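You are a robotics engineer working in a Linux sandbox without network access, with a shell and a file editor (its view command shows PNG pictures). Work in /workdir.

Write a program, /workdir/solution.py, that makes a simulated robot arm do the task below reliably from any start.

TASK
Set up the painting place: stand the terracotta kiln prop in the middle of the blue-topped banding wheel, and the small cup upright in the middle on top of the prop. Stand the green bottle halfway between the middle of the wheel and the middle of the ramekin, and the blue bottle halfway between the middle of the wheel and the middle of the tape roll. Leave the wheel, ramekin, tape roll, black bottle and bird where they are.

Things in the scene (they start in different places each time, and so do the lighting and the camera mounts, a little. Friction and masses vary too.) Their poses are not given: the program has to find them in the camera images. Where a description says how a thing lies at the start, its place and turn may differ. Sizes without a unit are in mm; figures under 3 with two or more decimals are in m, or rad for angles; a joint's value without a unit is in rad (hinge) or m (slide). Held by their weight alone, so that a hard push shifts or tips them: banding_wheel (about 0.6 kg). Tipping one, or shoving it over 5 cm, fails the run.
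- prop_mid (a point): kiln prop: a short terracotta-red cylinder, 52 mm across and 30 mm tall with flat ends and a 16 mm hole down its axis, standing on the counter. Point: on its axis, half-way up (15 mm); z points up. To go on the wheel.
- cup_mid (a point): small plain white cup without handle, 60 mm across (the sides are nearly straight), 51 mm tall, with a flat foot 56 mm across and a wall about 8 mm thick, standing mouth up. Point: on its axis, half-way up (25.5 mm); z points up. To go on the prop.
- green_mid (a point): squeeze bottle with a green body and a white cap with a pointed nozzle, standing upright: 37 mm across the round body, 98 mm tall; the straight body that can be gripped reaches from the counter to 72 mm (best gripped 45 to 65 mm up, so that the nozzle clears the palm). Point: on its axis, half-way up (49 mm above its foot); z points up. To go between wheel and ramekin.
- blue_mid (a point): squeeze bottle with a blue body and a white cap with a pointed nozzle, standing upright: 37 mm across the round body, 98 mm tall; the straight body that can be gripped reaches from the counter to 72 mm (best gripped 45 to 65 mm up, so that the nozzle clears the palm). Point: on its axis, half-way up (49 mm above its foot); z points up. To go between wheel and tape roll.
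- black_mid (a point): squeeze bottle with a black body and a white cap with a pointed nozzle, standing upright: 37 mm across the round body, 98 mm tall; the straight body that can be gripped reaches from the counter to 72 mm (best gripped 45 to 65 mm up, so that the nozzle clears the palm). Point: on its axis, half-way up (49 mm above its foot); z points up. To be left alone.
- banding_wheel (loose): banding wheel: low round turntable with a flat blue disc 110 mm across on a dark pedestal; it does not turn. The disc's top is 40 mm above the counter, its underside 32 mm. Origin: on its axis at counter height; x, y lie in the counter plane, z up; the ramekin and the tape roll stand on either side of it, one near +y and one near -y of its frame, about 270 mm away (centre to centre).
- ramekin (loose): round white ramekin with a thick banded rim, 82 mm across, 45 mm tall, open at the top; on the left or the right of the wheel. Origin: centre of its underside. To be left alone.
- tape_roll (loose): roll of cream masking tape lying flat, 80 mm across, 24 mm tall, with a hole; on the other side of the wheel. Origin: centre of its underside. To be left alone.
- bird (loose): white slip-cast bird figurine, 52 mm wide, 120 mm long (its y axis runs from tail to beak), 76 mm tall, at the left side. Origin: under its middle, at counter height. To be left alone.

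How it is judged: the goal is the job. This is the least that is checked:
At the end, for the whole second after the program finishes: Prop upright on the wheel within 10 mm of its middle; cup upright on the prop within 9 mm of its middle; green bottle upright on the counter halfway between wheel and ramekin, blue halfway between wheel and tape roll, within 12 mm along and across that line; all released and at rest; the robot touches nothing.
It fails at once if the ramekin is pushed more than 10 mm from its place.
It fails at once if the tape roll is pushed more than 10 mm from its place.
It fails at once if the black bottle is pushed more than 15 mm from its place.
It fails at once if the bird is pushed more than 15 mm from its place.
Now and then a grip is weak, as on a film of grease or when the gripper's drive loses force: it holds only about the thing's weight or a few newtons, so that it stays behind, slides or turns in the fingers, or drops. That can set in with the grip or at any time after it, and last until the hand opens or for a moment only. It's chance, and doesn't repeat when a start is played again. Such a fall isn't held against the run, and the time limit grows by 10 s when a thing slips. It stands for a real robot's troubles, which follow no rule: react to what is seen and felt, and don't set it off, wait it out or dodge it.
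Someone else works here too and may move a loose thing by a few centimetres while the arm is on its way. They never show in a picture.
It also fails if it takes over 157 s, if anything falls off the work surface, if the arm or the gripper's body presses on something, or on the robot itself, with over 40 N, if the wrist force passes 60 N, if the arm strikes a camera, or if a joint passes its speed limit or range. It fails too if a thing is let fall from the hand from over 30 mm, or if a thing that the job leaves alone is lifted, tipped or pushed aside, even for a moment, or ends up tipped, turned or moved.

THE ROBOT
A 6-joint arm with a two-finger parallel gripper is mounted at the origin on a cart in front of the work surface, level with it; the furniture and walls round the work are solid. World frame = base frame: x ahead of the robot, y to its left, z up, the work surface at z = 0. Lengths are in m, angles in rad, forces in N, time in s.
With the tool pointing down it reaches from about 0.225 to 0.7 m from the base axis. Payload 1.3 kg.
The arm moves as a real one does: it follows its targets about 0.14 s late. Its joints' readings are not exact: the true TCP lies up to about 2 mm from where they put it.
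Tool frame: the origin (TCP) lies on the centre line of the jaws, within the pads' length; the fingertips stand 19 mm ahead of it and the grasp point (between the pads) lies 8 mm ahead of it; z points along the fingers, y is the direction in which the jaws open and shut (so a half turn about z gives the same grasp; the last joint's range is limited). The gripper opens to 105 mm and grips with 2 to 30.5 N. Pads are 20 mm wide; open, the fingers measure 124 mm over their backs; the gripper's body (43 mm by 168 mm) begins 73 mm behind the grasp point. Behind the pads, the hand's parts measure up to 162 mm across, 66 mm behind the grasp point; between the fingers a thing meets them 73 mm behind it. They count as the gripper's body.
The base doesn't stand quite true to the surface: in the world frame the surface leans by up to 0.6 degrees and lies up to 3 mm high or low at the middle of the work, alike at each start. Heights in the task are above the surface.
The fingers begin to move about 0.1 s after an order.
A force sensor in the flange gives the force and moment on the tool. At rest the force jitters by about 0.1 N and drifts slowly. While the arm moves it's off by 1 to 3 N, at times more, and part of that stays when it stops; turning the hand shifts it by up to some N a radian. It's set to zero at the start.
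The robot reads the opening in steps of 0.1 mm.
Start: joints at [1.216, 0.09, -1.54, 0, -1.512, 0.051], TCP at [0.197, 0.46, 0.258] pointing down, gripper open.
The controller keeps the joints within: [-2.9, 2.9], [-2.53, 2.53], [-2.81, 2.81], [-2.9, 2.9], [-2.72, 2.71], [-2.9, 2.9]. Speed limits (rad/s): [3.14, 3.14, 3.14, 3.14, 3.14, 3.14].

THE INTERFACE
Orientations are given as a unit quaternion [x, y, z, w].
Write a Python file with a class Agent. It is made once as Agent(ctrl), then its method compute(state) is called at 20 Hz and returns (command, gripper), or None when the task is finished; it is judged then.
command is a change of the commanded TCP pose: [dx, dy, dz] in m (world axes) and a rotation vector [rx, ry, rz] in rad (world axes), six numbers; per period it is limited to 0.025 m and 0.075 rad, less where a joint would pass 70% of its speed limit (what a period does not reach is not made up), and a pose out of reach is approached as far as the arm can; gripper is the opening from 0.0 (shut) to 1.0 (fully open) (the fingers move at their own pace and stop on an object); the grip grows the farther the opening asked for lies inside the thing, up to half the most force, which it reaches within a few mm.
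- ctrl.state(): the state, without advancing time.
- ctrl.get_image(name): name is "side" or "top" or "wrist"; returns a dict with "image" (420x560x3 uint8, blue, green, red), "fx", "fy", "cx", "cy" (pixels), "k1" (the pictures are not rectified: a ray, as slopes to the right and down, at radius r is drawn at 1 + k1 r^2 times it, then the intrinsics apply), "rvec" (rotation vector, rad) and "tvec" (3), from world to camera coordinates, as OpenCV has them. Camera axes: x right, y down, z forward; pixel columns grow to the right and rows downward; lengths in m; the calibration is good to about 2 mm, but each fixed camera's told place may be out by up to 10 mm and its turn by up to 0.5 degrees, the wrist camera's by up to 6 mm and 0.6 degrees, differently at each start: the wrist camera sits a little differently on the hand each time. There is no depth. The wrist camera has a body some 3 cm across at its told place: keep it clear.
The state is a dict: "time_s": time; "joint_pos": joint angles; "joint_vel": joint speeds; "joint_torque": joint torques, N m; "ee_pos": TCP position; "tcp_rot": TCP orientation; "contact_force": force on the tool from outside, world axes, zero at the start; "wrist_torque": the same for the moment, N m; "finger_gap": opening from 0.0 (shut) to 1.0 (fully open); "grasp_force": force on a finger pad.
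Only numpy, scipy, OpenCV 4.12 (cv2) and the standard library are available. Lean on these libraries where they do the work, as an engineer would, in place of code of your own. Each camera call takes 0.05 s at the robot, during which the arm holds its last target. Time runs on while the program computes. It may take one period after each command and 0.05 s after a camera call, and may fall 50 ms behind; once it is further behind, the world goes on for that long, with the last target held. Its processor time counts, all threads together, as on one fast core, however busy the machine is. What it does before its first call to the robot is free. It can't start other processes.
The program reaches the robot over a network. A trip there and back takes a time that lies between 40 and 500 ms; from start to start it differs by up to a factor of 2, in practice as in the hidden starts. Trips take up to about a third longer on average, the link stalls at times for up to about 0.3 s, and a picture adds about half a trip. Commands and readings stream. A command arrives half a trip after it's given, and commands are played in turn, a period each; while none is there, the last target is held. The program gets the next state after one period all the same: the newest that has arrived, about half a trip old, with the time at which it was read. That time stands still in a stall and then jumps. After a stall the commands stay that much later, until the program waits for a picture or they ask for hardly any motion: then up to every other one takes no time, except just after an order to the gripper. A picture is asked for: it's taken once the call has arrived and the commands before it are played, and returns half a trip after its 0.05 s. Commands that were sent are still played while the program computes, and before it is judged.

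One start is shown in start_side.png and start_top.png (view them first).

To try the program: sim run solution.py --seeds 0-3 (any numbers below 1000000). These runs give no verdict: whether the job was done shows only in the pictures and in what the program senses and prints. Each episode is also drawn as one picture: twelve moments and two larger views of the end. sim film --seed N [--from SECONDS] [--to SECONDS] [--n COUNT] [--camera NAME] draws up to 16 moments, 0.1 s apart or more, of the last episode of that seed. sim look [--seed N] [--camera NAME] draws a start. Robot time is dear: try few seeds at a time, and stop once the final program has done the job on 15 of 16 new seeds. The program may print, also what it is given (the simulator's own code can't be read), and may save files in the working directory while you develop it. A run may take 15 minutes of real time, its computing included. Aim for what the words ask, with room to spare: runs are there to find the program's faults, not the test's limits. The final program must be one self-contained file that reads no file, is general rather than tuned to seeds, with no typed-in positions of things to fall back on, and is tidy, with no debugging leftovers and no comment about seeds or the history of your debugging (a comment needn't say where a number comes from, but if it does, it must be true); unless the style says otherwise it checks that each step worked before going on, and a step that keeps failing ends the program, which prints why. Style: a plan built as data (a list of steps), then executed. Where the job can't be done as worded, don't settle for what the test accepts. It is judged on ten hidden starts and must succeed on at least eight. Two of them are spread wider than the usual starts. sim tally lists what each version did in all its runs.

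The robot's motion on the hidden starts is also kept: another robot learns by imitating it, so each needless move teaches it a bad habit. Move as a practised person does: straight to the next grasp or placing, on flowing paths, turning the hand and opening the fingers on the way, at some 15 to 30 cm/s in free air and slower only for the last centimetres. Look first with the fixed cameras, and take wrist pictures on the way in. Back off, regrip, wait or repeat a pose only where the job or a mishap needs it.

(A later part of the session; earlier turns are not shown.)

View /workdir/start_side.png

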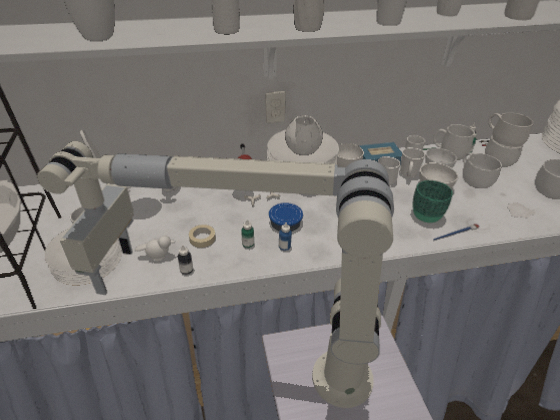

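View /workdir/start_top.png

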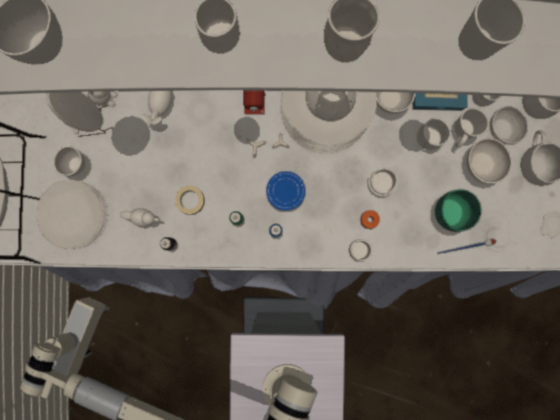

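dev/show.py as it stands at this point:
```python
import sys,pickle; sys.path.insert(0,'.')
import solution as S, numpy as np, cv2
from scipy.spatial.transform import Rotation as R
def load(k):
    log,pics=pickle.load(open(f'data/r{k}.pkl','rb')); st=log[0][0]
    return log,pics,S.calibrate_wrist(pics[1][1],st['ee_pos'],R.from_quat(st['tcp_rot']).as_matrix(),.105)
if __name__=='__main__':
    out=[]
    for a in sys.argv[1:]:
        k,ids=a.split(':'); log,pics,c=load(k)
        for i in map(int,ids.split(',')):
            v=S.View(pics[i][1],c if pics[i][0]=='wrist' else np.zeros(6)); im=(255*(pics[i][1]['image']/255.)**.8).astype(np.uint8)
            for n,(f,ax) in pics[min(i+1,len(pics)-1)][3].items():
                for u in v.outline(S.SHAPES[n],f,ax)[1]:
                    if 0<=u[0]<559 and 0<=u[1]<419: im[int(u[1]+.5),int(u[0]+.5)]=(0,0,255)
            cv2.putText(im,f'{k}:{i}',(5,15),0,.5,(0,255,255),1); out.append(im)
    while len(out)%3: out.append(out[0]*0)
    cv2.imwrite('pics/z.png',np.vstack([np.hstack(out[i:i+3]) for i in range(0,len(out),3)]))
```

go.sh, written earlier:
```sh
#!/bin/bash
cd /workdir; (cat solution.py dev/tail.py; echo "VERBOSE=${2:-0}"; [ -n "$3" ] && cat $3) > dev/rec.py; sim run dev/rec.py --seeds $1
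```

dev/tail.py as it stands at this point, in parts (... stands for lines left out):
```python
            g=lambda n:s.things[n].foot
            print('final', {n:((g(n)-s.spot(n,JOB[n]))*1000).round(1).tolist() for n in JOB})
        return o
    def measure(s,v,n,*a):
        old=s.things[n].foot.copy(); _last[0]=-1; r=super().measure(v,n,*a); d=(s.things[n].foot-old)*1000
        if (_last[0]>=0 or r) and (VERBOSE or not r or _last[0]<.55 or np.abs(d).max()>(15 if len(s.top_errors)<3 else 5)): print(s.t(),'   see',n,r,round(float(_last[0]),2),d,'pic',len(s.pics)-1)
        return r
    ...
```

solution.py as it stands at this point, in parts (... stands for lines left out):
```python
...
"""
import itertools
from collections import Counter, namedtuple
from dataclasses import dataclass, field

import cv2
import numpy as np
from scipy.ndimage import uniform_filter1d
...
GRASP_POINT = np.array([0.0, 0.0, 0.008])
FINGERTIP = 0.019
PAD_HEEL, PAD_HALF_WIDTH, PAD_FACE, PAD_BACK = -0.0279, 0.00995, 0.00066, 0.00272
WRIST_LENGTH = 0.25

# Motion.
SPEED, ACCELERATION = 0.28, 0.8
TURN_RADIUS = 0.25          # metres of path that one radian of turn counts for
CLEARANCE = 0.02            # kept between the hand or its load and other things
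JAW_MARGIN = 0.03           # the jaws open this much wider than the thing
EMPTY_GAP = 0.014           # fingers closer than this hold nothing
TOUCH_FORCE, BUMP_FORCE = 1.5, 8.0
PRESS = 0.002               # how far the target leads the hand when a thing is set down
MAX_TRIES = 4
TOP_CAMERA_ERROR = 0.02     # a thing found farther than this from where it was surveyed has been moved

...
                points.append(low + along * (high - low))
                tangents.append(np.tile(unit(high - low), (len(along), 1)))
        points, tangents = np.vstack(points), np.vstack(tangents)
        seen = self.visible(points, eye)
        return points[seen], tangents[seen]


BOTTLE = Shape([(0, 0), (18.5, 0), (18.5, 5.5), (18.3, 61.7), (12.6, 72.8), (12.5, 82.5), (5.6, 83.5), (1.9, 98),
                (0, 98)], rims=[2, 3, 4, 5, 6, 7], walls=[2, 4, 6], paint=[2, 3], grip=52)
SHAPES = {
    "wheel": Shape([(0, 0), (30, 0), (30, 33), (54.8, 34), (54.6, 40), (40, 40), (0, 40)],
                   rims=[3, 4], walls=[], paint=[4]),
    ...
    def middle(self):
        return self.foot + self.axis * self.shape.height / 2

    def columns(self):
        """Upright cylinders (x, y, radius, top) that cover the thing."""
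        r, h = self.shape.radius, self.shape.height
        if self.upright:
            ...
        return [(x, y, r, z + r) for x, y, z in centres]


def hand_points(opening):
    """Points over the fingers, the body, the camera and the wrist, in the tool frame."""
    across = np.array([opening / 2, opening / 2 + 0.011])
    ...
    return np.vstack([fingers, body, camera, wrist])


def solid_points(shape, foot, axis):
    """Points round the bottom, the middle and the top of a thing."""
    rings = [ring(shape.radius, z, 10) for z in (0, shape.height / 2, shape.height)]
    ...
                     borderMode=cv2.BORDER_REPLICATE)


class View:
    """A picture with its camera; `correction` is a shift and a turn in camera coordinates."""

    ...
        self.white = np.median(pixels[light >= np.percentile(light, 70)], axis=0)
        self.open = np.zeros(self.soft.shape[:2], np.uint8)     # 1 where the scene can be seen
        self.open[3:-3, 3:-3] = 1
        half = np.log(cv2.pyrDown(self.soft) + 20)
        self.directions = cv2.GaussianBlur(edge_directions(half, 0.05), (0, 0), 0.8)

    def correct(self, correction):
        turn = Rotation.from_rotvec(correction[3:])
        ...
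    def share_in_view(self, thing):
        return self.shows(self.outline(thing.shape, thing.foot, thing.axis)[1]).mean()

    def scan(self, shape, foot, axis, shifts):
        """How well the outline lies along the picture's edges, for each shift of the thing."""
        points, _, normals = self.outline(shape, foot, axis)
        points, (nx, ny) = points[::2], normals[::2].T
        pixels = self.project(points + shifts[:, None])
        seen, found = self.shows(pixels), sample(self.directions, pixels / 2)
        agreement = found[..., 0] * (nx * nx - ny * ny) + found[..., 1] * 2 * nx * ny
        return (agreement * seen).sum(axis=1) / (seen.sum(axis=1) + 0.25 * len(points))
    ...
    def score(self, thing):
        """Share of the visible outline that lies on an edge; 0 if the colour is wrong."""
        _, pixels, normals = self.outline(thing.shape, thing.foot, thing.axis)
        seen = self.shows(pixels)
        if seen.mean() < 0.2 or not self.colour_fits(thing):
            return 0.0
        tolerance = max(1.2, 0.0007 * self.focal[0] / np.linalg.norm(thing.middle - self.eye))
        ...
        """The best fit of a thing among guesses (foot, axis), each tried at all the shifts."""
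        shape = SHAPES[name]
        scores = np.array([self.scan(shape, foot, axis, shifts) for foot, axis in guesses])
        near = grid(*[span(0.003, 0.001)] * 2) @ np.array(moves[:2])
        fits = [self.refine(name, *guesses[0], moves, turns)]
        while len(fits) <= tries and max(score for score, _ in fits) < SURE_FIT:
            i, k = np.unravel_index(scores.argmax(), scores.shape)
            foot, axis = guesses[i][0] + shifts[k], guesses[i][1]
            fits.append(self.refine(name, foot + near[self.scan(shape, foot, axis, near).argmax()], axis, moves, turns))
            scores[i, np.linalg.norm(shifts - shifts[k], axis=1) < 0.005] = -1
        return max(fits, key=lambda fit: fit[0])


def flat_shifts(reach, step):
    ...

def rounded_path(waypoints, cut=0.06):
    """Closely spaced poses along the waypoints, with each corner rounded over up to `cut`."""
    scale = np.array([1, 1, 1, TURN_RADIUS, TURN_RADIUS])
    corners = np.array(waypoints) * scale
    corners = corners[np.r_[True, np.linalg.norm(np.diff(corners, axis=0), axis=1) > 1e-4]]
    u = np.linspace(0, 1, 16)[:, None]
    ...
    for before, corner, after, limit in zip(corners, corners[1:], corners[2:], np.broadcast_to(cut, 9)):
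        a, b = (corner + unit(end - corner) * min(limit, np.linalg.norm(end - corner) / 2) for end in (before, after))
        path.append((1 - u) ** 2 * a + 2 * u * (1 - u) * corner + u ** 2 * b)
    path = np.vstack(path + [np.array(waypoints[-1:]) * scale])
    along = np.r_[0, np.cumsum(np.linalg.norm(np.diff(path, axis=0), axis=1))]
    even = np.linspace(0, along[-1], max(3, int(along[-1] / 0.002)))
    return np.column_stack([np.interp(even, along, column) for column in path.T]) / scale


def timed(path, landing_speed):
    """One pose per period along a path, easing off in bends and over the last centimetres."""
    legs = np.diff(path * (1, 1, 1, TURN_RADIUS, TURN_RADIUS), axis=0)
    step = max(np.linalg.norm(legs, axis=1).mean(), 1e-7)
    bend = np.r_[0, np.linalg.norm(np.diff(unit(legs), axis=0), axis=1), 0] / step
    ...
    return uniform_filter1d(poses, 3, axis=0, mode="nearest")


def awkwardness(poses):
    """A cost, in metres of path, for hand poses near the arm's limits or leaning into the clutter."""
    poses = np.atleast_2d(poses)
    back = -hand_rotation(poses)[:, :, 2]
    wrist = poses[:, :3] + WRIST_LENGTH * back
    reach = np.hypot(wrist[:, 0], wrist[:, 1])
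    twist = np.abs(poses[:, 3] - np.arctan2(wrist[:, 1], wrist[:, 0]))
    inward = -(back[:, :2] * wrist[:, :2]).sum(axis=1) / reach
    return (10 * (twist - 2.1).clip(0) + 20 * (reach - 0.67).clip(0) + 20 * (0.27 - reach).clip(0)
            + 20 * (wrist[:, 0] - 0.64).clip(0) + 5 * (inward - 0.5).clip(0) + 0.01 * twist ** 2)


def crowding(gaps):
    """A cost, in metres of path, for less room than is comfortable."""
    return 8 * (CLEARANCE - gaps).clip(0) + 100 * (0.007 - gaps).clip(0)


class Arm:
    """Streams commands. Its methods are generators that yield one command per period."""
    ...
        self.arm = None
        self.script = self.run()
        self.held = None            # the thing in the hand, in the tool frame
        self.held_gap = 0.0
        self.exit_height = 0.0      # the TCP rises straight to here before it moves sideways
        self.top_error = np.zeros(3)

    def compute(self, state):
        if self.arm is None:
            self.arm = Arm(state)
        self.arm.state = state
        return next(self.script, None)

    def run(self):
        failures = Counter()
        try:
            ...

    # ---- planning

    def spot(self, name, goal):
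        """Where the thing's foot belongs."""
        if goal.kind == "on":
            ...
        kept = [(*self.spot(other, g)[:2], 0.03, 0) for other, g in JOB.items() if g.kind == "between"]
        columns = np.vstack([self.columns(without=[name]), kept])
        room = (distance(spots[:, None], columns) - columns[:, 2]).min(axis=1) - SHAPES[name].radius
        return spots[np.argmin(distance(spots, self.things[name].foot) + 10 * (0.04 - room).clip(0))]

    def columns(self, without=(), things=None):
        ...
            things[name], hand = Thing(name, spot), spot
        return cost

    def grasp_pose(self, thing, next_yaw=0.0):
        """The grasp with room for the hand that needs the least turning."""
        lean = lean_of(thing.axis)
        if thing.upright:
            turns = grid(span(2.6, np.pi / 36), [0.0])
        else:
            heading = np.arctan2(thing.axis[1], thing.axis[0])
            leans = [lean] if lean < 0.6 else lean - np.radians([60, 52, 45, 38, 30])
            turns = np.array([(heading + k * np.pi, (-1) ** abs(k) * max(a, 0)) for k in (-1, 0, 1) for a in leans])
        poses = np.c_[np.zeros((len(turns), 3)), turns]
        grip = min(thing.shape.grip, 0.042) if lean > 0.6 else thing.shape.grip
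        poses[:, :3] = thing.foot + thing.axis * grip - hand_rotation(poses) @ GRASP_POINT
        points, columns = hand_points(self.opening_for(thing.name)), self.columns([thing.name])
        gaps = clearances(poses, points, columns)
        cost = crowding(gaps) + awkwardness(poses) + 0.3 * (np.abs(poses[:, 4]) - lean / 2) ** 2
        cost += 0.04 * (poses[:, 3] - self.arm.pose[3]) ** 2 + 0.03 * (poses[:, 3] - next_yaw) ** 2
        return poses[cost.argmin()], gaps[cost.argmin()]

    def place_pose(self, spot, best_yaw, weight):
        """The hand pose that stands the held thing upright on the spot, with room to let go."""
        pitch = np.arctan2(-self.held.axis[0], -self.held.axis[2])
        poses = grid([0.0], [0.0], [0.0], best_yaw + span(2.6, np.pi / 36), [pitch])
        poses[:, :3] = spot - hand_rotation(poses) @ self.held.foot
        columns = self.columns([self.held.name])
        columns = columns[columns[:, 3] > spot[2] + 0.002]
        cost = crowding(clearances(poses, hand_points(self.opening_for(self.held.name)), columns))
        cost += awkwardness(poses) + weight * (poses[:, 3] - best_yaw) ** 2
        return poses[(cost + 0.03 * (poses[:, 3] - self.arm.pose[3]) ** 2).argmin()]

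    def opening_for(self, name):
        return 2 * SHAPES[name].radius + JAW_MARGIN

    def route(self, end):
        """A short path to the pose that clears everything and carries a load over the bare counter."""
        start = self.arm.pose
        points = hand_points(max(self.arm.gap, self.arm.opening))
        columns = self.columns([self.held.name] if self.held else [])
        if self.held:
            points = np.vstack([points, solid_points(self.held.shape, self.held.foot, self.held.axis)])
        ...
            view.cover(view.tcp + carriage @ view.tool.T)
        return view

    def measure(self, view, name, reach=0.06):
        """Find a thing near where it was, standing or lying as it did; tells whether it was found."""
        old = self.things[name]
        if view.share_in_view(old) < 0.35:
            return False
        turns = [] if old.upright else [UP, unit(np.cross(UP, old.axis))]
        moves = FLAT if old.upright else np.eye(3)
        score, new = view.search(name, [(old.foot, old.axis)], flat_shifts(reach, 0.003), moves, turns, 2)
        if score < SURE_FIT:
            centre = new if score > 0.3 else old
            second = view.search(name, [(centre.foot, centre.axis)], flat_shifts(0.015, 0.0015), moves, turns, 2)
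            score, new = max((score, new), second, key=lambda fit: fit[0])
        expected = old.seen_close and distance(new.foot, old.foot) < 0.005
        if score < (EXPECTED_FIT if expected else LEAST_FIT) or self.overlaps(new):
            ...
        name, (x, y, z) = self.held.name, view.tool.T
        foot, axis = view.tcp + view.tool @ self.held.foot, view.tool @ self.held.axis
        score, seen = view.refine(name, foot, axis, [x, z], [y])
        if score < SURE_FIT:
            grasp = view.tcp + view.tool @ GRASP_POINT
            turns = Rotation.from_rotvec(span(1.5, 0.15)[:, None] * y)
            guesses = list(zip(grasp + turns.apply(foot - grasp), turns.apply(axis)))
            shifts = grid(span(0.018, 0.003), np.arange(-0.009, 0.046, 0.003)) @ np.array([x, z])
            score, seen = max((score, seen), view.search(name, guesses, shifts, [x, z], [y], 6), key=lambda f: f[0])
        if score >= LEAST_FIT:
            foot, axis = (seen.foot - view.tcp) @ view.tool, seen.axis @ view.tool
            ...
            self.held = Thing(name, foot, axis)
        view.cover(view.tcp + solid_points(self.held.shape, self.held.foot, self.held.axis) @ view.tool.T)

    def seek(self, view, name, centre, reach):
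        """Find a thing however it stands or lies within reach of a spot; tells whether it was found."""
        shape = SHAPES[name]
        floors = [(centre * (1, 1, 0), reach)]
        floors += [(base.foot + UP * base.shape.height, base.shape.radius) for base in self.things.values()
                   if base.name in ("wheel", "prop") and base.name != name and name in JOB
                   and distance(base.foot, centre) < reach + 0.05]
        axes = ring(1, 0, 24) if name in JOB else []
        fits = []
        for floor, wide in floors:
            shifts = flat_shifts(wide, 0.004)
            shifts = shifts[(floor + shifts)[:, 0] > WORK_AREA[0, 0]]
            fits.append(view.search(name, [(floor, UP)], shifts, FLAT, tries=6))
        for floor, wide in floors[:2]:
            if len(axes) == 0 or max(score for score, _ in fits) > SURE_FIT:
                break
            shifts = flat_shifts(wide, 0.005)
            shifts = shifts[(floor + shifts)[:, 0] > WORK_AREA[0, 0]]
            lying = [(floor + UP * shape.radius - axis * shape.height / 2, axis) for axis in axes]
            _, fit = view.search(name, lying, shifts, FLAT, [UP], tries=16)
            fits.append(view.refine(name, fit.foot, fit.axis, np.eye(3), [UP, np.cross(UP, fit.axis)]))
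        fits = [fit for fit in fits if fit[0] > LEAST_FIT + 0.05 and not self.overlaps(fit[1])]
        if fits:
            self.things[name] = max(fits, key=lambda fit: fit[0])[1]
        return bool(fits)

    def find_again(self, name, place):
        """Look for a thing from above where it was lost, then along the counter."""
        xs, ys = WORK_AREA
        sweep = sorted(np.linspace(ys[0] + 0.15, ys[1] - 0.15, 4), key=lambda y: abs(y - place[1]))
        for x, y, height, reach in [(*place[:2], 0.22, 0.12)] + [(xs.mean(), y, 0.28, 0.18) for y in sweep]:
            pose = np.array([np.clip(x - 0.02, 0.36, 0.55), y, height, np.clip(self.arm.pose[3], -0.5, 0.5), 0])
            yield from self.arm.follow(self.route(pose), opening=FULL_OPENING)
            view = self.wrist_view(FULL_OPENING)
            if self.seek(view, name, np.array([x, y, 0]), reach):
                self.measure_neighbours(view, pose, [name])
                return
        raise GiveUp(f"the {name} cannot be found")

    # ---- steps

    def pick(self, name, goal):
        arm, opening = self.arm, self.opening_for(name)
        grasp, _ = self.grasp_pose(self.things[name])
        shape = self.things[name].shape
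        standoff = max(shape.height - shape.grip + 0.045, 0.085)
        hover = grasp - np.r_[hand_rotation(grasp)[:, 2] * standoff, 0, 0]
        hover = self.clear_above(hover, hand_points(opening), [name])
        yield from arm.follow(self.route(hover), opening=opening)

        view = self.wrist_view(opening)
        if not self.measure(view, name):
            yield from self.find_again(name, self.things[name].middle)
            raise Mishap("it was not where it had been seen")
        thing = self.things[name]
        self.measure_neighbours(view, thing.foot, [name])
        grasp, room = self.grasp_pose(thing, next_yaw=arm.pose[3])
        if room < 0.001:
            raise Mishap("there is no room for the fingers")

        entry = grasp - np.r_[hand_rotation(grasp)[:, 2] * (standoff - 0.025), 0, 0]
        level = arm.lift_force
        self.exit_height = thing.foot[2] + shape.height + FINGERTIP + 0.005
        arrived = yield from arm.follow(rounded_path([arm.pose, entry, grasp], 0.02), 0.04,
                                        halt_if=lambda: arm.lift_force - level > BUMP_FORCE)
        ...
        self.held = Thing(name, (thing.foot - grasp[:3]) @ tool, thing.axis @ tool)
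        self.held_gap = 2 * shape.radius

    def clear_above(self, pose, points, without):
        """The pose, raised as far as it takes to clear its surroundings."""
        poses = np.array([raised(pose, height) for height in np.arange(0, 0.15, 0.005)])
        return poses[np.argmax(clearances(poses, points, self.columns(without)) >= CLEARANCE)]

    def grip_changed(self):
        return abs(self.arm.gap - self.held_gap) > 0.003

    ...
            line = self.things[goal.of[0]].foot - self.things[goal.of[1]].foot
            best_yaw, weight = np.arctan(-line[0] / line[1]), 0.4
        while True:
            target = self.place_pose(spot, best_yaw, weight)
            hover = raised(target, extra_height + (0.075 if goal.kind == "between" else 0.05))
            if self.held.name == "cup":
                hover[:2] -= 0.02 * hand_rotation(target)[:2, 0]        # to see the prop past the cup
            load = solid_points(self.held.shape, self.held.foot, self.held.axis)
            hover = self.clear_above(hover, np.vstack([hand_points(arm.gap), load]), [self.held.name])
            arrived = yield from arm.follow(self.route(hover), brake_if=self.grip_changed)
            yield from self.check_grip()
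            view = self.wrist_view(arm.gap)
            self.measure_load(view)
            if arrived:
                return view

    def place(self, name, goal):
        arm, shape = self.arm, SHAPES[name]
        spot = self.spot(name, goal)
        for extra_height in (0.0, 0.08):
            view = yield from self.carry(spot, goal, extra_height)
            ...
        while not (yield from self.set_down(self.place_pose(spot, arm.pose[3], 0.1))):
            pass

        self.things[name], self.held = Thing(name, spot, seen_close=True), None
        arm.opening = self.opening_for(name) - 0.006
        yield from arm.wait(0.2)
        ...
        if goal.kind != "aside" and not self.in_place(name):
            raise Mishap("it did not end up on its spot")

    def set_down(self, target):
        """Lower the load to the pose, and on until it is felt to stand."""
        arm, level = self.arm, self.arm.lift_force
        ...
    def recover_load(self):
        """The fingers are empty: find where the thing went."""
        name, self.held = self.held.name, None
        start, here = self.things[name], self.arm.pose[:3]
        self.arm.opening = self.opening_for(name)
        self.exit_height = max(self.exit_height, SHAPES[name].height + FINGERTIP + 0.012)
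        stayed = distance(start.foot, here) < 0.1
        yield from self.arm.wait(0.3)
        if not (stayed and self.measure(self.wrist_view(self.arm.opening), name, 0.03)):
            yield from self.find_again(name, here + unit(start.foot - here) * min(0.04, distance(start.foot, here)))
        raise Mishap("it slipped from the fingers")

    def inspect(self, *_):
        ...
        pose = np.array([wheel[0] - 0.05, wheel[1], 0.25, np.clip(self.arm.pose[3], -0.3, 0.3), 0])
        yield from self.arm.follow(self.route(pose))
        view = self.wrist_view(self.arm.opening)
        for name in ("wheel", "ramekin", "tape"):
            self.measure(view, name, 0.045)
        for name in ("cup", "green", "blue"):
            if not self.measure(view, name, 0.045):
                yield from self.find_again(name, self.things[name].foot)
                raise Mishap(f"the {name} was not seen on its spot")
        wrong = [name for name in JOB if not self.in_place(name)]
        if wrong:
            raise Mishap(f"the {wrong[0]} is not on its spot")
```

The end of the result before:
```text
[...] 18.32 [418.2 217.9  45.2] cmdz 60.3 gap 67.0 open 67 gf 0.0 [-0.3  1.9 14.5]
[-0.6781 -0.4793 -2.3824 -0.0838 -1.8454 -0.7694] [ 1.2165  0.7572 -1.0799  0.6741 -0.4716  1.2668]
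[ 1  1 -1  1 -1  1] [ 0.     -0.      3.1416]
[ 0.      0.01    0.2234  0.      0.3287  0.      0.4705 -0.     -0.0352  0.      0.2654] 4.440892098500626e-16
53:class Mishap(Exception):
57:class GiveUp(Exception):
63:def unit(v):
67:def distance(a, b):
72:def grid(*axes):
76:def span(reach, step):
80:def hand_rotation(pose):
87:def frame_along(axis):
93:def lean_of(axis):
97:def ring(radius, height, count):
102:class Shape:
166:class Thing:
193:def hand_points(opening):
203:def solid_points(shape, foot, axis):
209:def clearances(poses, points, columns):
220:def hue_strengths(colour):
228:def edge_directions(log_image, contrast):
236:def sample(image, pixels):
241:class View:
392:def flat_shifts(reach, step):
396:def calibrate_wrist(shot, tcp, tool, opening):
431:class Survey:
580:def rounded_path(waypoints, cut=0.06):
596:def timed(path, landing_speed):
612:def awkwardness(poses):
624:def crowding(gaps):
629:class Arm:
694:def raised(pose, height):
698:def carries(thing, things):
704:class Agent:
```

```bash
cd /workdir; sim film --seed 4 --from 14.4 --to 15.4 --n 4 --camera wrist; python3 - <<'E'
import pickle,numpy as np,solution as S
from scipy.spatial.transform import Rotation as R
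np.set_printoptions(precision=1,suppress=True,linewidth=150)
log,pics=pickle.load(open('data/r48861.pkl','rb'))
for i in range(3,11): print(i,pics[i][3]['black'][0]*1000,pics[i][3]['blue'][0]*1000,pics[i][3]['blue'][1]*100)
for st,p,o,c in log:
    if 14.5<st['time_s']<15.1 or 23.4<st['time_s']<23.7: print(round(st['time_s'],2),p*(1000,1000,1000,57.3,57.3),st['ee_pos']*1000,R.from_quat(st['tcp_rot']).as_euler('ZYX',degrees=True),st['wrist_torque']*100,st['contact_force'])
E
```

View /workdir/pics/part_1_4.png

```text
picture: /workdir/pics/part_1_4.png
3 [418.9 115.5   0. ] [490.9 377.5   0. ] [  0.   0. 100.]
4 [418.9 115.5   0. ] [490.9 377.5   0. ] [  0.   0. 100.]
5 [418.9 115.5   0. ] [490.9 377.5   0. ] [  0.   0. 100.]
6 [419.5 116.4   0. ] [449.4 270.7  19. ] [-69.1 -72.3  -1.6]
7 [419.5 116.4   0. ] [437.  256.1  25.3] [-68.2 -73.1  -0.5]
8 [419.6 117.    0. ] [441.7 252.2  25.4] [-67.8 -73.5  -1.9]
9 [419.6 117.    0. ] [440.9 252.6  28.2] [-68.2 -73.1  -3. ]
10 [419.6 117.    0. ] [440.1 252.8  25.6] [-67.8 -73.5  -0.4]
14.53 [404.6 221.4  34.5  47.  -30.3] [392.3 207.4  61.8] [  46.7  -30.3 -179.9] [-16.9  25.    0. ] [-0.8  0.5 -1.3]
14.58 [405.2 222.   33.   47.  -30.3] [394.5 209.6  55.3] [  46.7  -30.2 -179.9] [-15.9  22.8   1.9] [-0.9  1.1 -1.6]
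14.63 [405.5 222.3  32.3  47.  -30.3] [396.5 211.7  49.8] [  46.7  -30.2 -179.9] [-14.   21.4   1.7] [-1.   1.6 -1.8]
14.68 [405.6 222.5  32.   47.  -30.3] [398.3 213.6  45.2] [  46.7  -30.2 -179.9] [-17.3  20.4  -1.1] [-1.2  1.5 -2.5]
14.73 [405.6 222.5  32.   47.  -30.3] [403.1 216.1  44.7] [ 47.1 -30.6 179.6] [-60.4 -67.1  -3.4] [-1.7  0.9  8.9]
14.78 [405.6 222.5  32.   47.  -30.3] [407.1 218.6  44.8] [ 47.3 -31.  179.4] [-59.6 -83.2   0.3] [-1.4  0.5 10.8]
14.83 [405.6 222.5  32.   47.  -30.3] [410.2 220.5  44.7] [ 47.4 -31.3 179.1] [ -63.3 -104.6    6. ] [-1.1  1.3 13.5]
14.88 [405.6 222.5  32.   47.  -30.3] [412.4 222.   44.5] [ 47.6 -31.5 179. ] [ -64.  -117.     7.3] [-0.3  2.1 13.9]
14.93 [405.6 222.5  32.   47.  -30.3] [413.9 223.   44.4] [ 47.6 -31.6 178.9] [ -66.2 -124.3    7.4] [-0.5  1.9 14.9]
14.98 [405.6 222.5  32.   47.  -30.3] [414.8 223.6  44.4] [ 47.7 -31.7 178.8] [ -65.4 -128.2   11.6] [-0.   1.8 15. ]
15.03 [405.6 222.5  32.   47.  -30.3] [415.2 223.9  44.3] [ 47.7 -31.7 178.8] [ -67.  -129.1   12.3] [-0.3  2.  15.1]
15.08 [405.6 222.5  32.   47.  -30.3] [415.4 224.   44.3] [ 47.7 -31.7 178.8] [ -67.3 -129.2   11.8] [-0.3  1.3 15.2]
23.43 [408.9 218.9  32.4  47.3 -30.3] [408.  217.4  33.3] [  47.2  -30.2 -180. ] [-15.4  22.6   0.1] [-1.1  1.  -2.2]
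23.48 [408.9 218.9  32.4  47.3 -30.3] [408.4 217.9  32.9] [  47.2  -30.3 -180. ] [-15.7  21.8  -0. ] [-1.   1.  -2.1]
23.53 [408.9 218.9  32.4  47.3 -30.3] [408.7 218.2  32.8] [ 47.3 -30.3 180. ] [-16.1  21.1  -0. ] [-1.4  1.1 -2.3]
23.58 [408.9 218.9  32.4  47.3 -30.3] [408.8 218.5  32.8] [ 47.3 -30.3 180. ] [-17.2  22.3   2.1] [-1.   0.7 -2.2]
23.63 [408.9 218.9  32.4  47.3 -30.3] [408.9 218.6  32.8] [ 47.3 -30.3 180. ] [-15.3  21.7   0. ] [-0.9  0.9 -2.7]
23.68 [408.9 218.9  32.8  47.3 -30.3] [409.  218.7  32.9] [ 47.3 -30.3 180. ] [-20.6  15.9  -3.1] [-0.1  0.5 -2.4]
```

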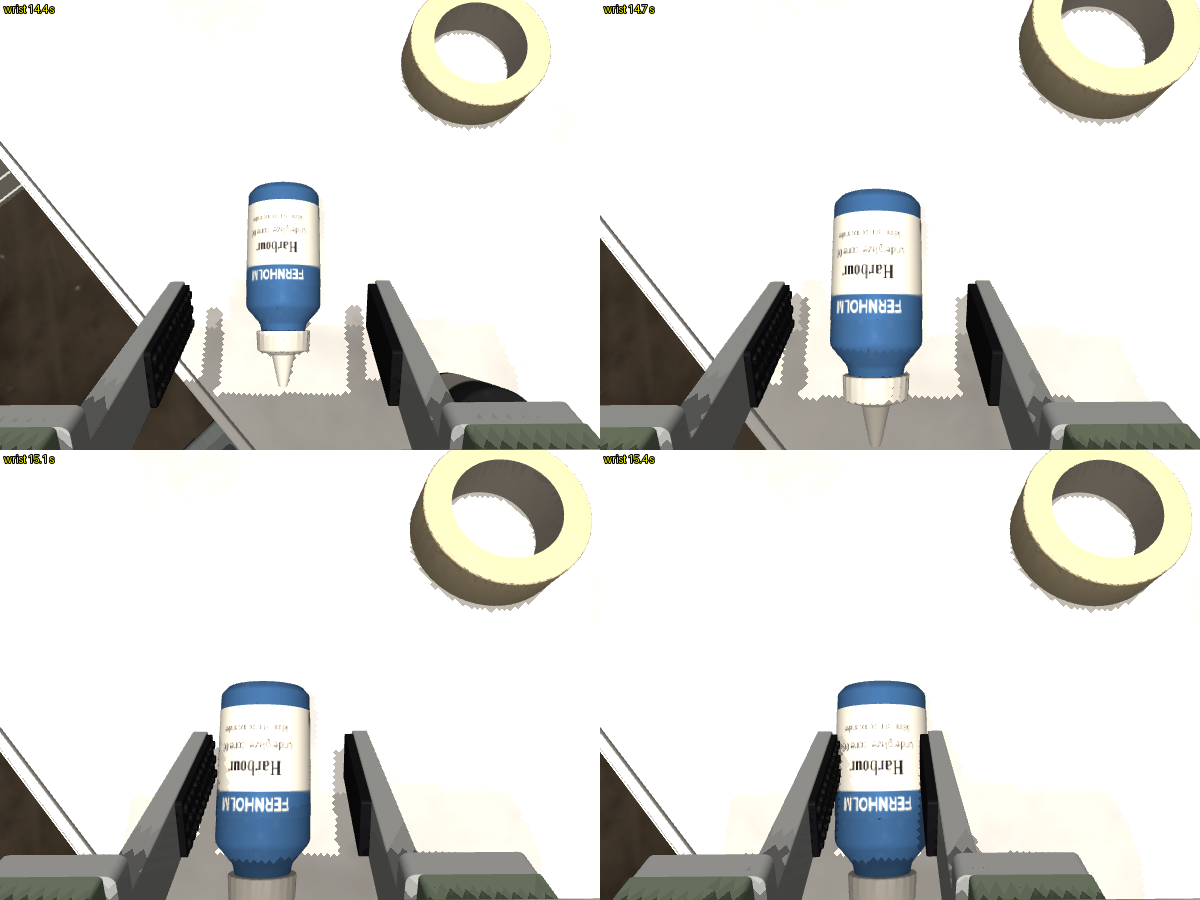

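```bash
cd /workdir; python3 - <<'E'
s=open('solution.py').read()
def rep(a,b):
    global s
    assert s.count(a)==1,a
    s=s.replace(a,b)
def between(a,b,new):
    global s
    i=s.index(a); j=s.index(b,i); s=s[:i]+new+s[j:]
rep("WRIST_LENGTH = 0.25\n","""
# The arm: height of the shoulder, and the lengths from there to the elbow, the wrist and the TCP.
SHOULDER, UPPER_ARM, FOREARM, WRIST_LENGTH = 0.223, 0.329, 0.47, 0.265
""")
rep("TURN_RADIUS = 0.25          # metres of path that one radian of turn counts for\n","POSE_SCALE = np.array([1, 1, 1, 0.25, 0.35])    # a radian of yaw or pitch counts as this much path\nSTEEPEST_LEAN = 1.1         # of the hand, when it stands a fallen thing up\n")
rep("    scale = np.array([1, 1, 1, TURN_RADIUS, TURN_RADIUS])\n    corners = np.array(waypoints) * scale","    corners = np.array(waypoints) * POSE_SCALE")
rep("waypoints[-1:]) * scale","waypoints[-1:]) * POSE_SCALE"); rep("for column in path.T]) / scale","for column in path.T]) / POSE_SCALE")
rep("path * (1, 1, 1, TURN_RADIUS, TURN_RADIUS)","path * POSE_SCALE")
between("BOTTLE = Shape(","SHAPES = {",'''BOTTLE = Shape([(0, 0), (16, 0.5), (18.5, 5.5), (18.3, 61.7), (12.6, 72.8), (12.5, 82.5), (5.6, 83.5), (1.9, 98),
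                (0, 98)], rims=[1, 2, 3, 4, 5, 6, 7], walls=[2, 4, 6], paint=[2, 3], grip=52)
''')
rep("        seen = self.visible(points, eye)\n","        seen = self.visible(points, eye)\n        seen |= not seen.any()\n")
between("def hand_points","def solid_points",'''def hand_points(opening, leaning=False):
    """Points over the fingers, the body, the camera and the wrist, in the tool frame."""
    across = np.array([opening / 2, opening / 2 + 0.011])
    fingers = grid([-0.01, 0.01], np.r_[-across, across], [FINGERTIP, -0.005, -0.03])
    depths = np.arange(-0.058, -0.15, -0.012) if leaning else [-0.058]
    body = grid([-0.0215, 0.0215], np.linspace(-0.084, 0.084, 11), depths)
    camera = grid([0.065, 0.08, 0.096], [-0.01, 0.007, 0.023], [-0.11, -0.14])
    wrist = grid([-0.05, 0, 0.05], [-0.045, 0, 0.045], [-0.18, -0.22, -WRIST_LENGTH] if leaning else [-0.18])
    return np.vstack([fingers, body, camera, wrist])


''')
between("def awkwardness","def crowding",'''def awkwardness(poses):
    """A cost, in metres of path, for hand poses near the arm's limits or leaning into the clutter behind."""
    poses = np.atleast_2d(poses)
    pointing = hand_rotation(poses)[:, :, 2]
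    wrist = poses[:, :3] - WRIST_LENGTH * pointing
    out, up = np.hypot(wrist[:, 0], wrist[:, 1]), wrist[:, 2] - SHOULDER
    reach = np.hypot(out, up)
    cosine = (FOREARM ** 2 + reach ** 2 - UPPER_ARM ** 2) / (2 * FOREARM * reach)
    forearm = np.arctan2(up, out) - np.arccos(cosine.clip(-1, 1))
    bend = forearm - np.arctan2(pointing[:, 2], (pointing[:, :2] * wrist[:, :2]).sum(axis=1) / out)
    twist = np.abs(poses[:, 3] - np.arctan2(wrist[:, 1], wrist[:, 0]))
    excess = [twist + 0.6 * np.abs(poses[:, 4]) - 2.3, 0.35 - bend, bend - 2.45,
              10 * (reach - 0.76), 10 * (0.25 - reach), 10 * (wrist[:, 0] - 0.66)]
    return 3 * np.clip(excess, 0, None).sum(axis=0) + 0.01 * twist ** 2


''')
between("    def grasp_pose","    def place_pose",'''    def grasp_pose(self, thing, next_yaw=0.0):
        """The grasp with room for the hand that needs the least turning; with that room and its cost.

        A thing that has fallen over is taken with the hand leaning towards its top.
        """
        lean, shape = lean_of(thing.axis), thing.shape
        if thing.upright:
            options = grid(span(2.6, np.pi / 36), [0.0], [shape.grip])
        else:
            heading = np.arctan2(thing.axis[1], thing.axis[0])
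            leans = np.unique(np.radians([-15, 0, 15, 30, 45, 55]).clip(None, lean))
            grips = np.unique(np.clip([0.022, 0.032, 0.042], None, shape.grip))
            options = np.array([(heading + k * np.pi, -a if k else a, grip) for k, a, grip in grid([-1, 0, 1], leans, grips)])
        poses = np.c_[thing.foot + thing.axis * options[:, 2:], options[:, :2]]
        tools = hand_rotation(poses)
        poses[:, :3] -= tools @ GRASP_POINT
        points = hand_points(self.opening_for(thing.name), not thing.upright)
        gaps = clearances(poses, points, self.columns([thing.name]))
        left_to_turn = np.arccos((-tools[:, :, 2] @ thing.axis).clip(-1, 1))
        cost = crowding(gaps) + awkwardness(poses) + 0.15 * left_to_turn ** 2 + 0.5 * (left_to_turn > STEEPEST_LEAN)
        cost += 0.04 * (poses[:, 3] - self.arm.pose[3]) ** 2 + 0.03 * (poses[:, 3] - next_yaw) ** 2 - options[:, 2]
        best = cost.argmin()
        return poses[best], gaps[best], cost[best]

''')
rep('''        pitch = np.arctan2(-self.held.axis[0], -self.held.axis[2])
        poses = grid([0.0], [0.0], [0.0], best_yaw + span(2.6, np.pi / 36), [pitch])
''','''        pitch = self.standing_pitch()
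        poses = grid([0.0], [0.0], [0.0], best_yaw + span(2.6, np.pi / 36), [pitch])
''')
rep('''        cost = crowding(clearances(poses, hand_points(self.opening_for(self.held.name)), columns))
        cost += awkwardness(poses) +''','''        points = hand_points(self.opening_for(self.held.name), abs(pitch) > 0.1)
        cost = crowding(clearances(poses, points, columns))
        cost += awkwardness(poses) +''')
rep('''    def opening_for(''','''    def standing_pitch(self):
        """The hand's pitch at which the held thing is upright."""
        return np.arctan2(-self.held.axis[0], -self.held.axis[2])

    def opening_for(''')
rep("        points = hand_points(max(self.arm.gap, self.arm.opening))\n","        points = hand_points(max(self.arm.gap, self.arm.opening), max(abs(start[4]), abs(end[4])) > 0.1)\n")
rep("    def spot(self, name, goal):","    def spot(self, name, goal, room_wanted=0.04):")
rep("10 * (0.04 - room)","10 * (room_wanted - room)")
rep("distance(spots, self.things[name].foot)","distance(spots, self.arm.pose if self.held else self.things[name].foot)")
rep('''        self.held_gap = 0.0
''','''        self.held_gap = 0.0
        self.held_at = None         # where the hand was when last it surely held the thing
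''')
rep('''        self.arm.state = state
''','''        self.arm.state = state
        if self.held and self.arm.gap > EMPTY_GAP + 0.008:
            self.held_at = state["ee_pos"]
''')
rep('''        moves = FLAT if old.upright else np.eye(3)
''','')
rep("[UP, unit(np.cross(UP, old.axis))]","[UP]")
s=s.replace("0.003), moves, turns, 2)","0.003), FLAT, turns, 2)").replace("0.0015), moves, turns, 2)","0.0015), FLAT, turns, 2)")
rep("        if score < SURE_FIT:\n            grasp =","        if score < LEAST_FIT + 0.1:\n            grasp =")
rep("max((score, seen), view.search(name, guesses,","max((score + 0.05, seen), view.search(name, guesses,")
rep("            score, seen = max((score + 0.05, seen), view.search(name, guesses, shifts, [x, z], [y], 6), key=lambda f: f[0])","            score, seen = best_of([(score + 0.05, seen), view.search(name, guesses, shifts, [x, z], [y], 6)])")
rep("max((score, new), second, key=lambda fit: fit[0])","best_of([(score, new), second])")
rep("        return max(fits, key=lambda fit: fit[0])\n","        return best_of(fits)\n")
rep("while len(fits) <= tries and max(score for score, _ in fits) < SURE_FIT","while len(fits) <= tries and best_of(fits)[0] < SURE_FIT")
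rep("class View:",'''def best_of(fits):
    """The (score, thing) with the highest score."""
    return max(fits, key=lambda fit: fit[0])


class View:''')
between("    def seek(","    # ---- steps",'''    def seek(self, view, name, centre, reach):
        """Find a thing however it stands or lies within reach of a spot; tells whether it was found."""
        shape, columns = SHAPES[name], self.columns([name])
        spots = centre * (1, 1, 0) + flat_shifts(reach, 0.005)
        free = (distance(spots[:, None], columns) > columns[:, 2] + 0.008).all(axis=1)
        pixels = view.project(spots + UP * shape.radius)
        free &= (spots[:, 0] > WORK_AREA[0, 0]) & view.shows(pixels)
        if name in HUES:
            hue = cv2.blur(hue_strengths(view.soft / view.white)[HUES[name]], (61, 61))
            free &= sample(hue, pixels[None])[0] > 0.04
        floors = [spots[free]] + [base.foot + UP * base.shape.height + flat_shifts(base.shape.radius, 0.004)
                                  for base in self.things.values() if base.name in ("wheel", "prop")
                                  and base.name != name and distance(base.foot, centre) < reach]
        floors = [(floor.mean(axis=0), floor - floor.mean(axis=0)) for floor in floors if len(floor)]
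        fits = [(0, None)] + [view.search(name, [(middle, UP)], shifts, FLAT, tries=6) for middle, shifts in floors]
        for middle, shifts in floors:
            if best_of(fits)[0] < SURE_FIT:
                lying = [(middle + UP * shape.radius - axis * shape.height / 2, axis) for axis in ring(1, 0, 24)]
                fits.append(view.search(name, lying, shifts, FLAT, [UP], tries=16))
                score, thing = best_of(fits[-1:])
                propped = view.refine(name, thing.foot, thing.axis, np.eye(3), [UP, np.cross(UP, thing.axis)])
                fits.append((propped[0] - 0.12, propped[1]))
        fits = [(score, thing) for score, thing in fits if score > LEAST_FIT + 0.03 and not self.overlaps(thing)]
        if fits:
            self.things[name] = best_of(fits)[1]
        return bool(fits)

    def find_again(self, name, place):
        """Look for a thing from above where it was lost, then along the counter."""
        xs, ys = WORK_AREA
        sweep = sorted(np.linspace(ys[0] + 0.15, ys[1] - 0.15, 4), key=lambda y: abs(y - place[1]))
        for x, y, height, reach in [(*place[:2], 0.21, 0.14)] + [(xs.mean(), y, 0.28, 0.18) for y in sweep]:
            pose = np.array([np.clip(x - 0.04, 0.33, 0.55), y, height, np.clip(self.arm.pose[3], -0.5, 0.5), 0])
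            yield from self.arm.follow(self.route(pose), opening=FULL_OPENING)
            view = self.wrist_view(FULL_OPENING)
            if self.seek(view, name, np.array([x, y, 0]), reach):
                self.measure_neighbours(view, self.things[name].middle, [name])
                return
        raise GiveUp(f"the {name} cannot be found")

''')
rep("grasp, _ = self.grasp_pose(self.things[name])","grasp = self.grasp_pose(self.things[name])[0]")
rep("self.clear_above(hover, hand_points(opening), [name])","self.clear_above(hover, opening, name)")
rep("grasp, room = self","grasp, room, _ = self")
rep('''        if room < 0.001:
            raise Mishap("there is no room for the fingers")''','''        if room < 0.003:
            raise GiveUp(f"there is no room for the hand round the {name}")''')
between("    def clear_above","    def grip_changed",'''    def clear_above(self, pose, opening, name):
        """The pose, raised as far as it takes for the hand and its load to clear all but the named thing."""
        points = hand_points(opening, abs(pose[4]) > 0.1)
        if self.held:
            points = np.vstack([points, solid_points(self.held.shape, self.held.foot, self.held.axis)])
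        poses = np.array([raised(pose, height) for height in np.arange(0, 0.15, 0.005)])
        return poses[np.argmax(clearances(poses, points, self.columns([name])) >= CLEARANCE)]

''')
rep('''            load = solid_points(self.held.shape, self.held.foot, self.held.axis)
            hover = self.clear_above(hover, np.vstack([hand_points(arm.gap), load]), [self.held.name])
''','''            hover = self.clear_above(hover, arm.gap, self.held.name)
''')
rep('''            target = self.place_pose(spot, best_yaw, weight)
''','''            if abs(self.standing_pitch()) > STEEPEST_LEAN + 0.1:
                yield from self.lay_down()
                raise Mishap("it had to be laid down for a better grasp")
            target = self.place_pose(spot, best_yaw, weight)
''')
rep("            if arrived:\n                return view","            if arrived and abs(self.standing_pitch() - arm.pose[4]) < 0.15:\n                return view")
between("        self.things[name], self.held = Thing(name, spot, seen_close=True), None","    def set_down",'''        yield from self.release(Thing(name, spot, seen_close=True))
        if goal.kind != "aside" and not self.in_place(name):
            raise Mishap("it did not end up on its spot")

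    def lay_down(self):
        """Lay a thing that cannot be stood up from this grasp on open counter, turned to suit the next."""
        arm, held = self.arm, self.held
        middle = self.spot(held.name, ASIDE, room_wanted=0.09) + UP * held.shape.radius
        pitch = self.standing_pitch() - np.sign(self.standing_pitch()) * np.pi / 2
        options = []
        for yaw in span(2.1, 0.3):
            tool = hand_rotation([0, 0, 0, yaw, pitch])
            pose = np.r_[middle - tool @ held.middle, yaw, pitch]
            thing = Thing(held.name, pose[:3] + tool @ held.foot, tool @ held.axis, seen_close=True)
            gap = clearances(pose, hand_points(self.opening_for(held.name), True), self.columns([held.name]))
            options.append((self.grasp_pose(thing)[2] + (crowding(gap) + awkwardness(pose))[0], pose, thing))
        _, pose, thing = min(options, key=lambda option: option[0])
        yield from arm.follow(self.route(self.clear_above(raised(pose, 0.05), arm.gap, held.name)),
                              brake_if=self.grip_changed)
        yield from self.check_grip()
        while not (yield from self.set_down(pose)):
            pass
        yield from self.release(thing)

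    def release(self, thing):
        """Open the fingers and see whether the thing stays as it was put."""
        arm, name = self.arm, thing.name
        self.things[name], self.held = thing, None
        arm.opening = self.opening_for(name) - 0.006
        yield from arm.wait(0.2)
        self.exit_height = thing.top + FINGERTIP + 0.012
        if not self.measure(self.wrist_view(arm.opening), name, 0.015):
            yield from self.find_again(name, thing.middle)

''')
rep("thing.foot[2] + shape.height + FINGERTIP + 0.005","thing.top + FINGERTIP + 0.005")
rep('''    def columns(self):
''','''    @property
    def top(self):
        return max(column[3] for column in self.columns())

    def columns(self):
''')
rep("        arm, shape = self.arm, SHAPES[name]\n        spot = self.spot","        arm = self.arm\n        spot = self.spot")
between("        start, here = self.things[name]","        raise Mishap(\"it slipped",'''        self.arm.opening = self.opening_for(name)
        self.exit_height = max(self.exit_height, SHAPES[name].height + FINGERTIP + 0.012)
        left_behind = distance(self.things[name].middle, self.held_at) < 0.025
        yield from self.arm.wait(0.3 * left_behind)
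        if not (left_behind and self.measure(self.wrist_view(self.arm.opening), name, 0.03)):
            yield from self.find_again(name, 0.7 * self.held_at + 0.3 * self.arm.pose[:3])
''')
rep("MAX_TRIES = 4","MAX_TRIES = 5")
open('solution.py','w').write(s)
E
OMP_NUM_THREADS=1 python3 dev/t_meas.py | tail -12; dev/go.sh 4-7 0 dev/i1.py | sed 's/(forces smoothed.*limit)//'
```

```text
147 6 ramekin share 0.40 score 0.50 err 2.9 true 0.71
147 7 ramekin share 0.41 score 0.45 err 2.9 true 0.69
147 7 ramekin share 0.41 score 0.49 err 2.9 true 0.69
black 54 score [0.64 0.73] err moving [1.13 1.4 ] still [1.12 1.38]
blue 36 score [0.55 0.75] err moving [0.7 2. ] still [0.72 2.05]
tape 42 score [0.73 0.89] err moving [0.91 1.37] still [0.94 1.24]
wheel 72 score [0.77 0.83] err moving [1.24 1.64] still [1.19 1.56]
prop 60 score [0.86 0.91] err moving [1.21 1.69] still [1.19 1.69]
cup 60 score [0.64 0.74] err moving [0.9  1.74] still [0.95 1.78]
ramekin 45 score [0.46 0.69] err moving [1.21 2.87] still [1.09 2.56]
green 48 score [0.68 0.81] err moving [0.91 1.45] still [0.92 1.47]
0.04102895235011997
seed 4: ran (47.1 s, 1.07 s of it while the program computed)
  peaks : {'wrist_N': 6.61, 'joint_speed': 0.49}
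  printed:
      5.0 INJECT blue
      7.0    seek blue False [490.9 377.5   0. ] [  0.   0. 100.] 0.0 pic 3
      8.4    seek blue True [438.3 257.1  18.5] [-69.7 -71.7   0. ] 0.58 pic 4
    place blue: it slipped from the fingers
      8.4  12.3 pick blue [420.6 239.2  26.2  46.5 -15. ] gap 36.4
     15.1   down [443.8 252.6  26.2 -17.2 -15. ] dz 0.4 cmd -2.1 F 5.2 grip 15.2
    place blue: it had to be laid down for a better grasp
     15.3  18.7 pick blue [422.3 262.2  24.2 -17.3 -45. ] gap 36.4
     21.6    see tape True 0.65 [ 2.9 -8.5  0. ] pic 8
     21.6    see black True 0.55 [ 2.7 -4.   0. ] pic 8
     23.5   down [557.8 103.2  47.3 -57.7  45. ] dz -1.5 cmd -3.5 F 2.0 grip 15.2
     23.7    see blue True 0.47 [ 2.3 -3.2  0. ] pic 9
     33.0    see ramekin True 0.7 [ 0.1 -7.6  0. ] pic 13
    The painting place is set up.
    log 48861 cpu [0.76, 0.39, 0.99, 0.21]
    final {'prop': [1.5, 0.4, 0.0], 'cup': [1.9, -1.0, 0.0], 'green': [0.6, 0.2, 0.0], 'blue': [0.1, 0.1, 0.0]}
seed 5: ran (38.28 s, 0.42 s of it while the program computed)
  peaks : {'wrist_N': 9.34, 'joint_speed': 0.22}
  printed:
      6.2    see cup True 0.69 [  0.5 -10.6   0. ] pic 3
     18.5 INJECT green
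     20.2    seek green True [ 382.5 -123.1    0. ] [  0.   0. 100.] 0.74 pic 9
    place green: it slipped from the fingers
     25.4    see ramekin True 0.74 [0.2 7.1 0. ] pic 11
    The painting place is set up.
    log 21147 cpu [0.68, 0.22]
    final {'prop': [1.8, 0.6, 0.0], 'cup': [1.5, -1.3, 0.0], 'green': [3.4, -0.4, 0.0], 'blue': [0.5, -0.9, 0.0]}
seed 6: ran (52.39 s, 0.82 s of it while the program computed)
  peaks : {'wrist_N': 10.58, 'joint_speed': 0.42}
  printed:
      5.9 INJECT blue
      7.8    seek blue True [516.4 243.3  18.5] [ 17.3 -98.5   0. ] 0.63 pic 3
    place blue: it slipped from the fingers
    place blue: it had to be laid down for a better grasp
     15.2  19.5 pick blue [424.2 286.2  23.1 -17.   55. ] gap 36.3
     22.8    see tape True 0.79 [-7.9  2.   0. ] pic 7
     24.4   down [560.6 -61.7  28.9  15.5 -35. ] dz 1.8 cmd -2.1 F 2.3 grip 15.2
    The painting place is set up.
    log 64005 cpu [0.71, 0.97, 0.2]
    final {'prop': [1.4, 1.1, 0.0], 'cup': [1.5, -0.9, 0.0], 'green': [2.1, 0.2, 0.0], 'blue': [1.8, 2.3, 0.0]}
seed 7: ran (40.58 s, 0.26 s of it while the program computed)
  peaks : {'wrist_N': 6.1, 'joint_speed': 0.29}
  printed:
    place green: it slipped from the fingers
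     22.3 INJECT green
    place green: it slipped from the fingers
     28.2    see ramekin True 0.68 [-3.4 -5.2  0. ] pic 13
     35.3    load [2.1 0.  0. ] [0. 0. 0.] False pic 16
    The painting place is set up.
    log 63751 cpu [0.74]
    final {'prop': [2.0, 0.7, 0.0], 'cup': [1.7, -0.8, 0.0], 'green': [-0.9, -0.5, 0.0], 'blue': [0.7, -0.2, 0.0]}
seed 4 drawn, picture: /workdir/pics/film_33_4.png
seed 5 drawn, picture: /workdir/pics/film_33_5.png
seed 6 drawn, picture: /workdir/pics/film_33_6.png
seed 7 drawn, picture: /workdir/pics/film_33_7.png
4 run
```

View /workdir/pics/film_33_6.png

```bash
cd /workdir; python3 - <<'E'
s=open('solution.py').read()
def rep(a,b):
    global s
    assert s.count(a)==1,a
    s=s.replace(a,b)
rep('''        half = np.log(cv2.pyrDown(self.soft) + 20)
        self.directions = cv2.GaussianBlur(edge_directions(half, 0.05), (0, 0), 0.8)
''','''
    @cached_property
    def coarse_edges(self):
        return cv2.GaussianBlur(edge_directions(np.log(cv2.pyrDown(self.soft) + 20), 0.05), (0, 0), 0.8)

    @cached_property
    def fine_edges(self):
        return edge_directions(np.log(self.soft + 20), 0.06)
''')
rep("from dataclasses import dataclass, field\n","from dataclasses import dataclass, field\nfrom functools import cached_property\n")
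rep("def scan(self, shape, foot, axis, shifts):","def scan(self, shape, foot, axis, shifts, fine=False):")
rep("seen, found = self.shows(pixels), sample(self.directions, pixels / 2)","seen = self.shows(pixels)\n        found = sample(self.fine_edges, pixels) if fine else sample(self.coarse_edges, pixels / 2)")
rep("        near = grid(*[span(0.003, 0.001)] * 2) @","        near = grid(*[span(0.005, 0.001)] * 2) @")
rep("fits.append(self.refine(name, foot + near[self.scan(shape, foot, axis, near).argmax()], axis, moves, turns))","foot = foot + near[self.scan(shape, foot, axis, near, fine=True).argmax()]\n            fits.append(self.refine(name, foot, axis, moves, turns))")
rep("axis=1) < 0.005] = -1","axis=1) < 0.006] = -1")
rep('''    def measure(self, view, name, reach=0.06):
        """Find a thing near where it was, standing or lying as it did; tells whether it was found."""
        old = self.things[name]
        if view.share_in_view(old) < 0.35:
''','''    def measure(self, view, name, reach=0.06, flattest=0.9):
        """Find a thing near where it was, standing or lying as it did; tells whether it was found.

        A line of sight more than `flattest` from the vertical gives too poor a place.
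        """
        old = self.things[name]
        if view.share_in_view(old) < 0.35 or lean_of(unit(view.eye - old.foot)) > flattest:
''')
rep("        if not self.measure(view, name):\n            yield from self.find_again(name, self.things[name].middle)","        if not self.measure(view, name, flattest=np.pi / 2):\n            yield from self.find_again(name, self.things[name].middle)")
rep('''        wrong = [name''','''        for name in ("wheel", "ramekin", "tape"):
            if not self.things[name].seen_close:
                yield from self.find_again(name, self.things[name].foot)
        wrong = [name''')
rep("            if best_of(fits)[0] < SURE_FIT:\n                lying","            if name in JOB and best_of(fits)[0] < SURE_FIT:\n                lying")
rep("                score, thing = best_of(fits[-1:])\n","                thing = fits[-1][1]\n")
open('solution.py','w').write(s)
s=open('dev/tail.py').read()
s=s.replace("def measure(s,v,n,*a)","def measure(s,v,n,*a,**k)").replace("measure(v,n,*a)","measure(v,n,*a,**k)")
open('dev/tail.py','w').write(s)
E
OMP_NUM_THREADS=1 python3 dev/t_meas.py | tail -22; python3 dev/show.py 48861:3,4
```

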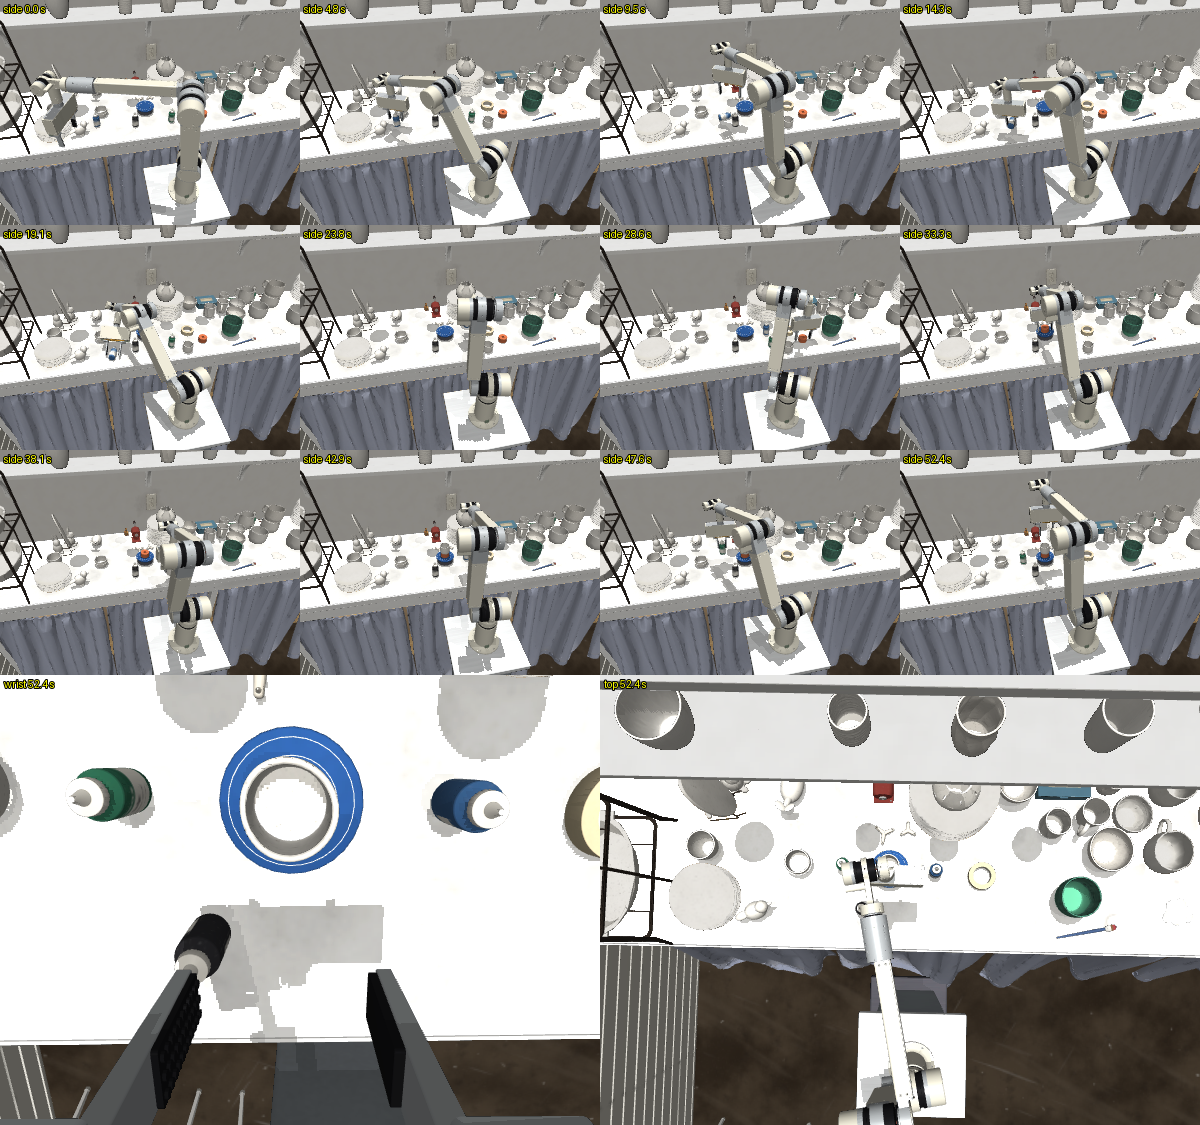

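```text
black 54 score [0.64 0.73] err moving [1.13 1.4 ] still [1.13 1.4 ]
blue 36 score [0.55 0.75] err moving [0.7 2. ] still [0.72 2.05]
tape 42 score [0.73 0.89] err moving [0.91 1.37] still [0.94 1.24]
wheel 72 score [0.77 0.83] err moving [1.24 1.63] still [1.2  1.55]
prop 60 score [0.86 0.91] err moving [1.21 1.69] still [1.19 1.69]
cup 60 score [0.64 0.74] err moving [0.89 1.75] still [0.92 1.79]
ramekin 45 score [0.63 0.69] err moving [1.12 1.75] still [0.96 1.83]
green 48 score [0.68 0.81] err moving [0.91 1.44] still [0.92 1.49]
0.04709281439328531
```

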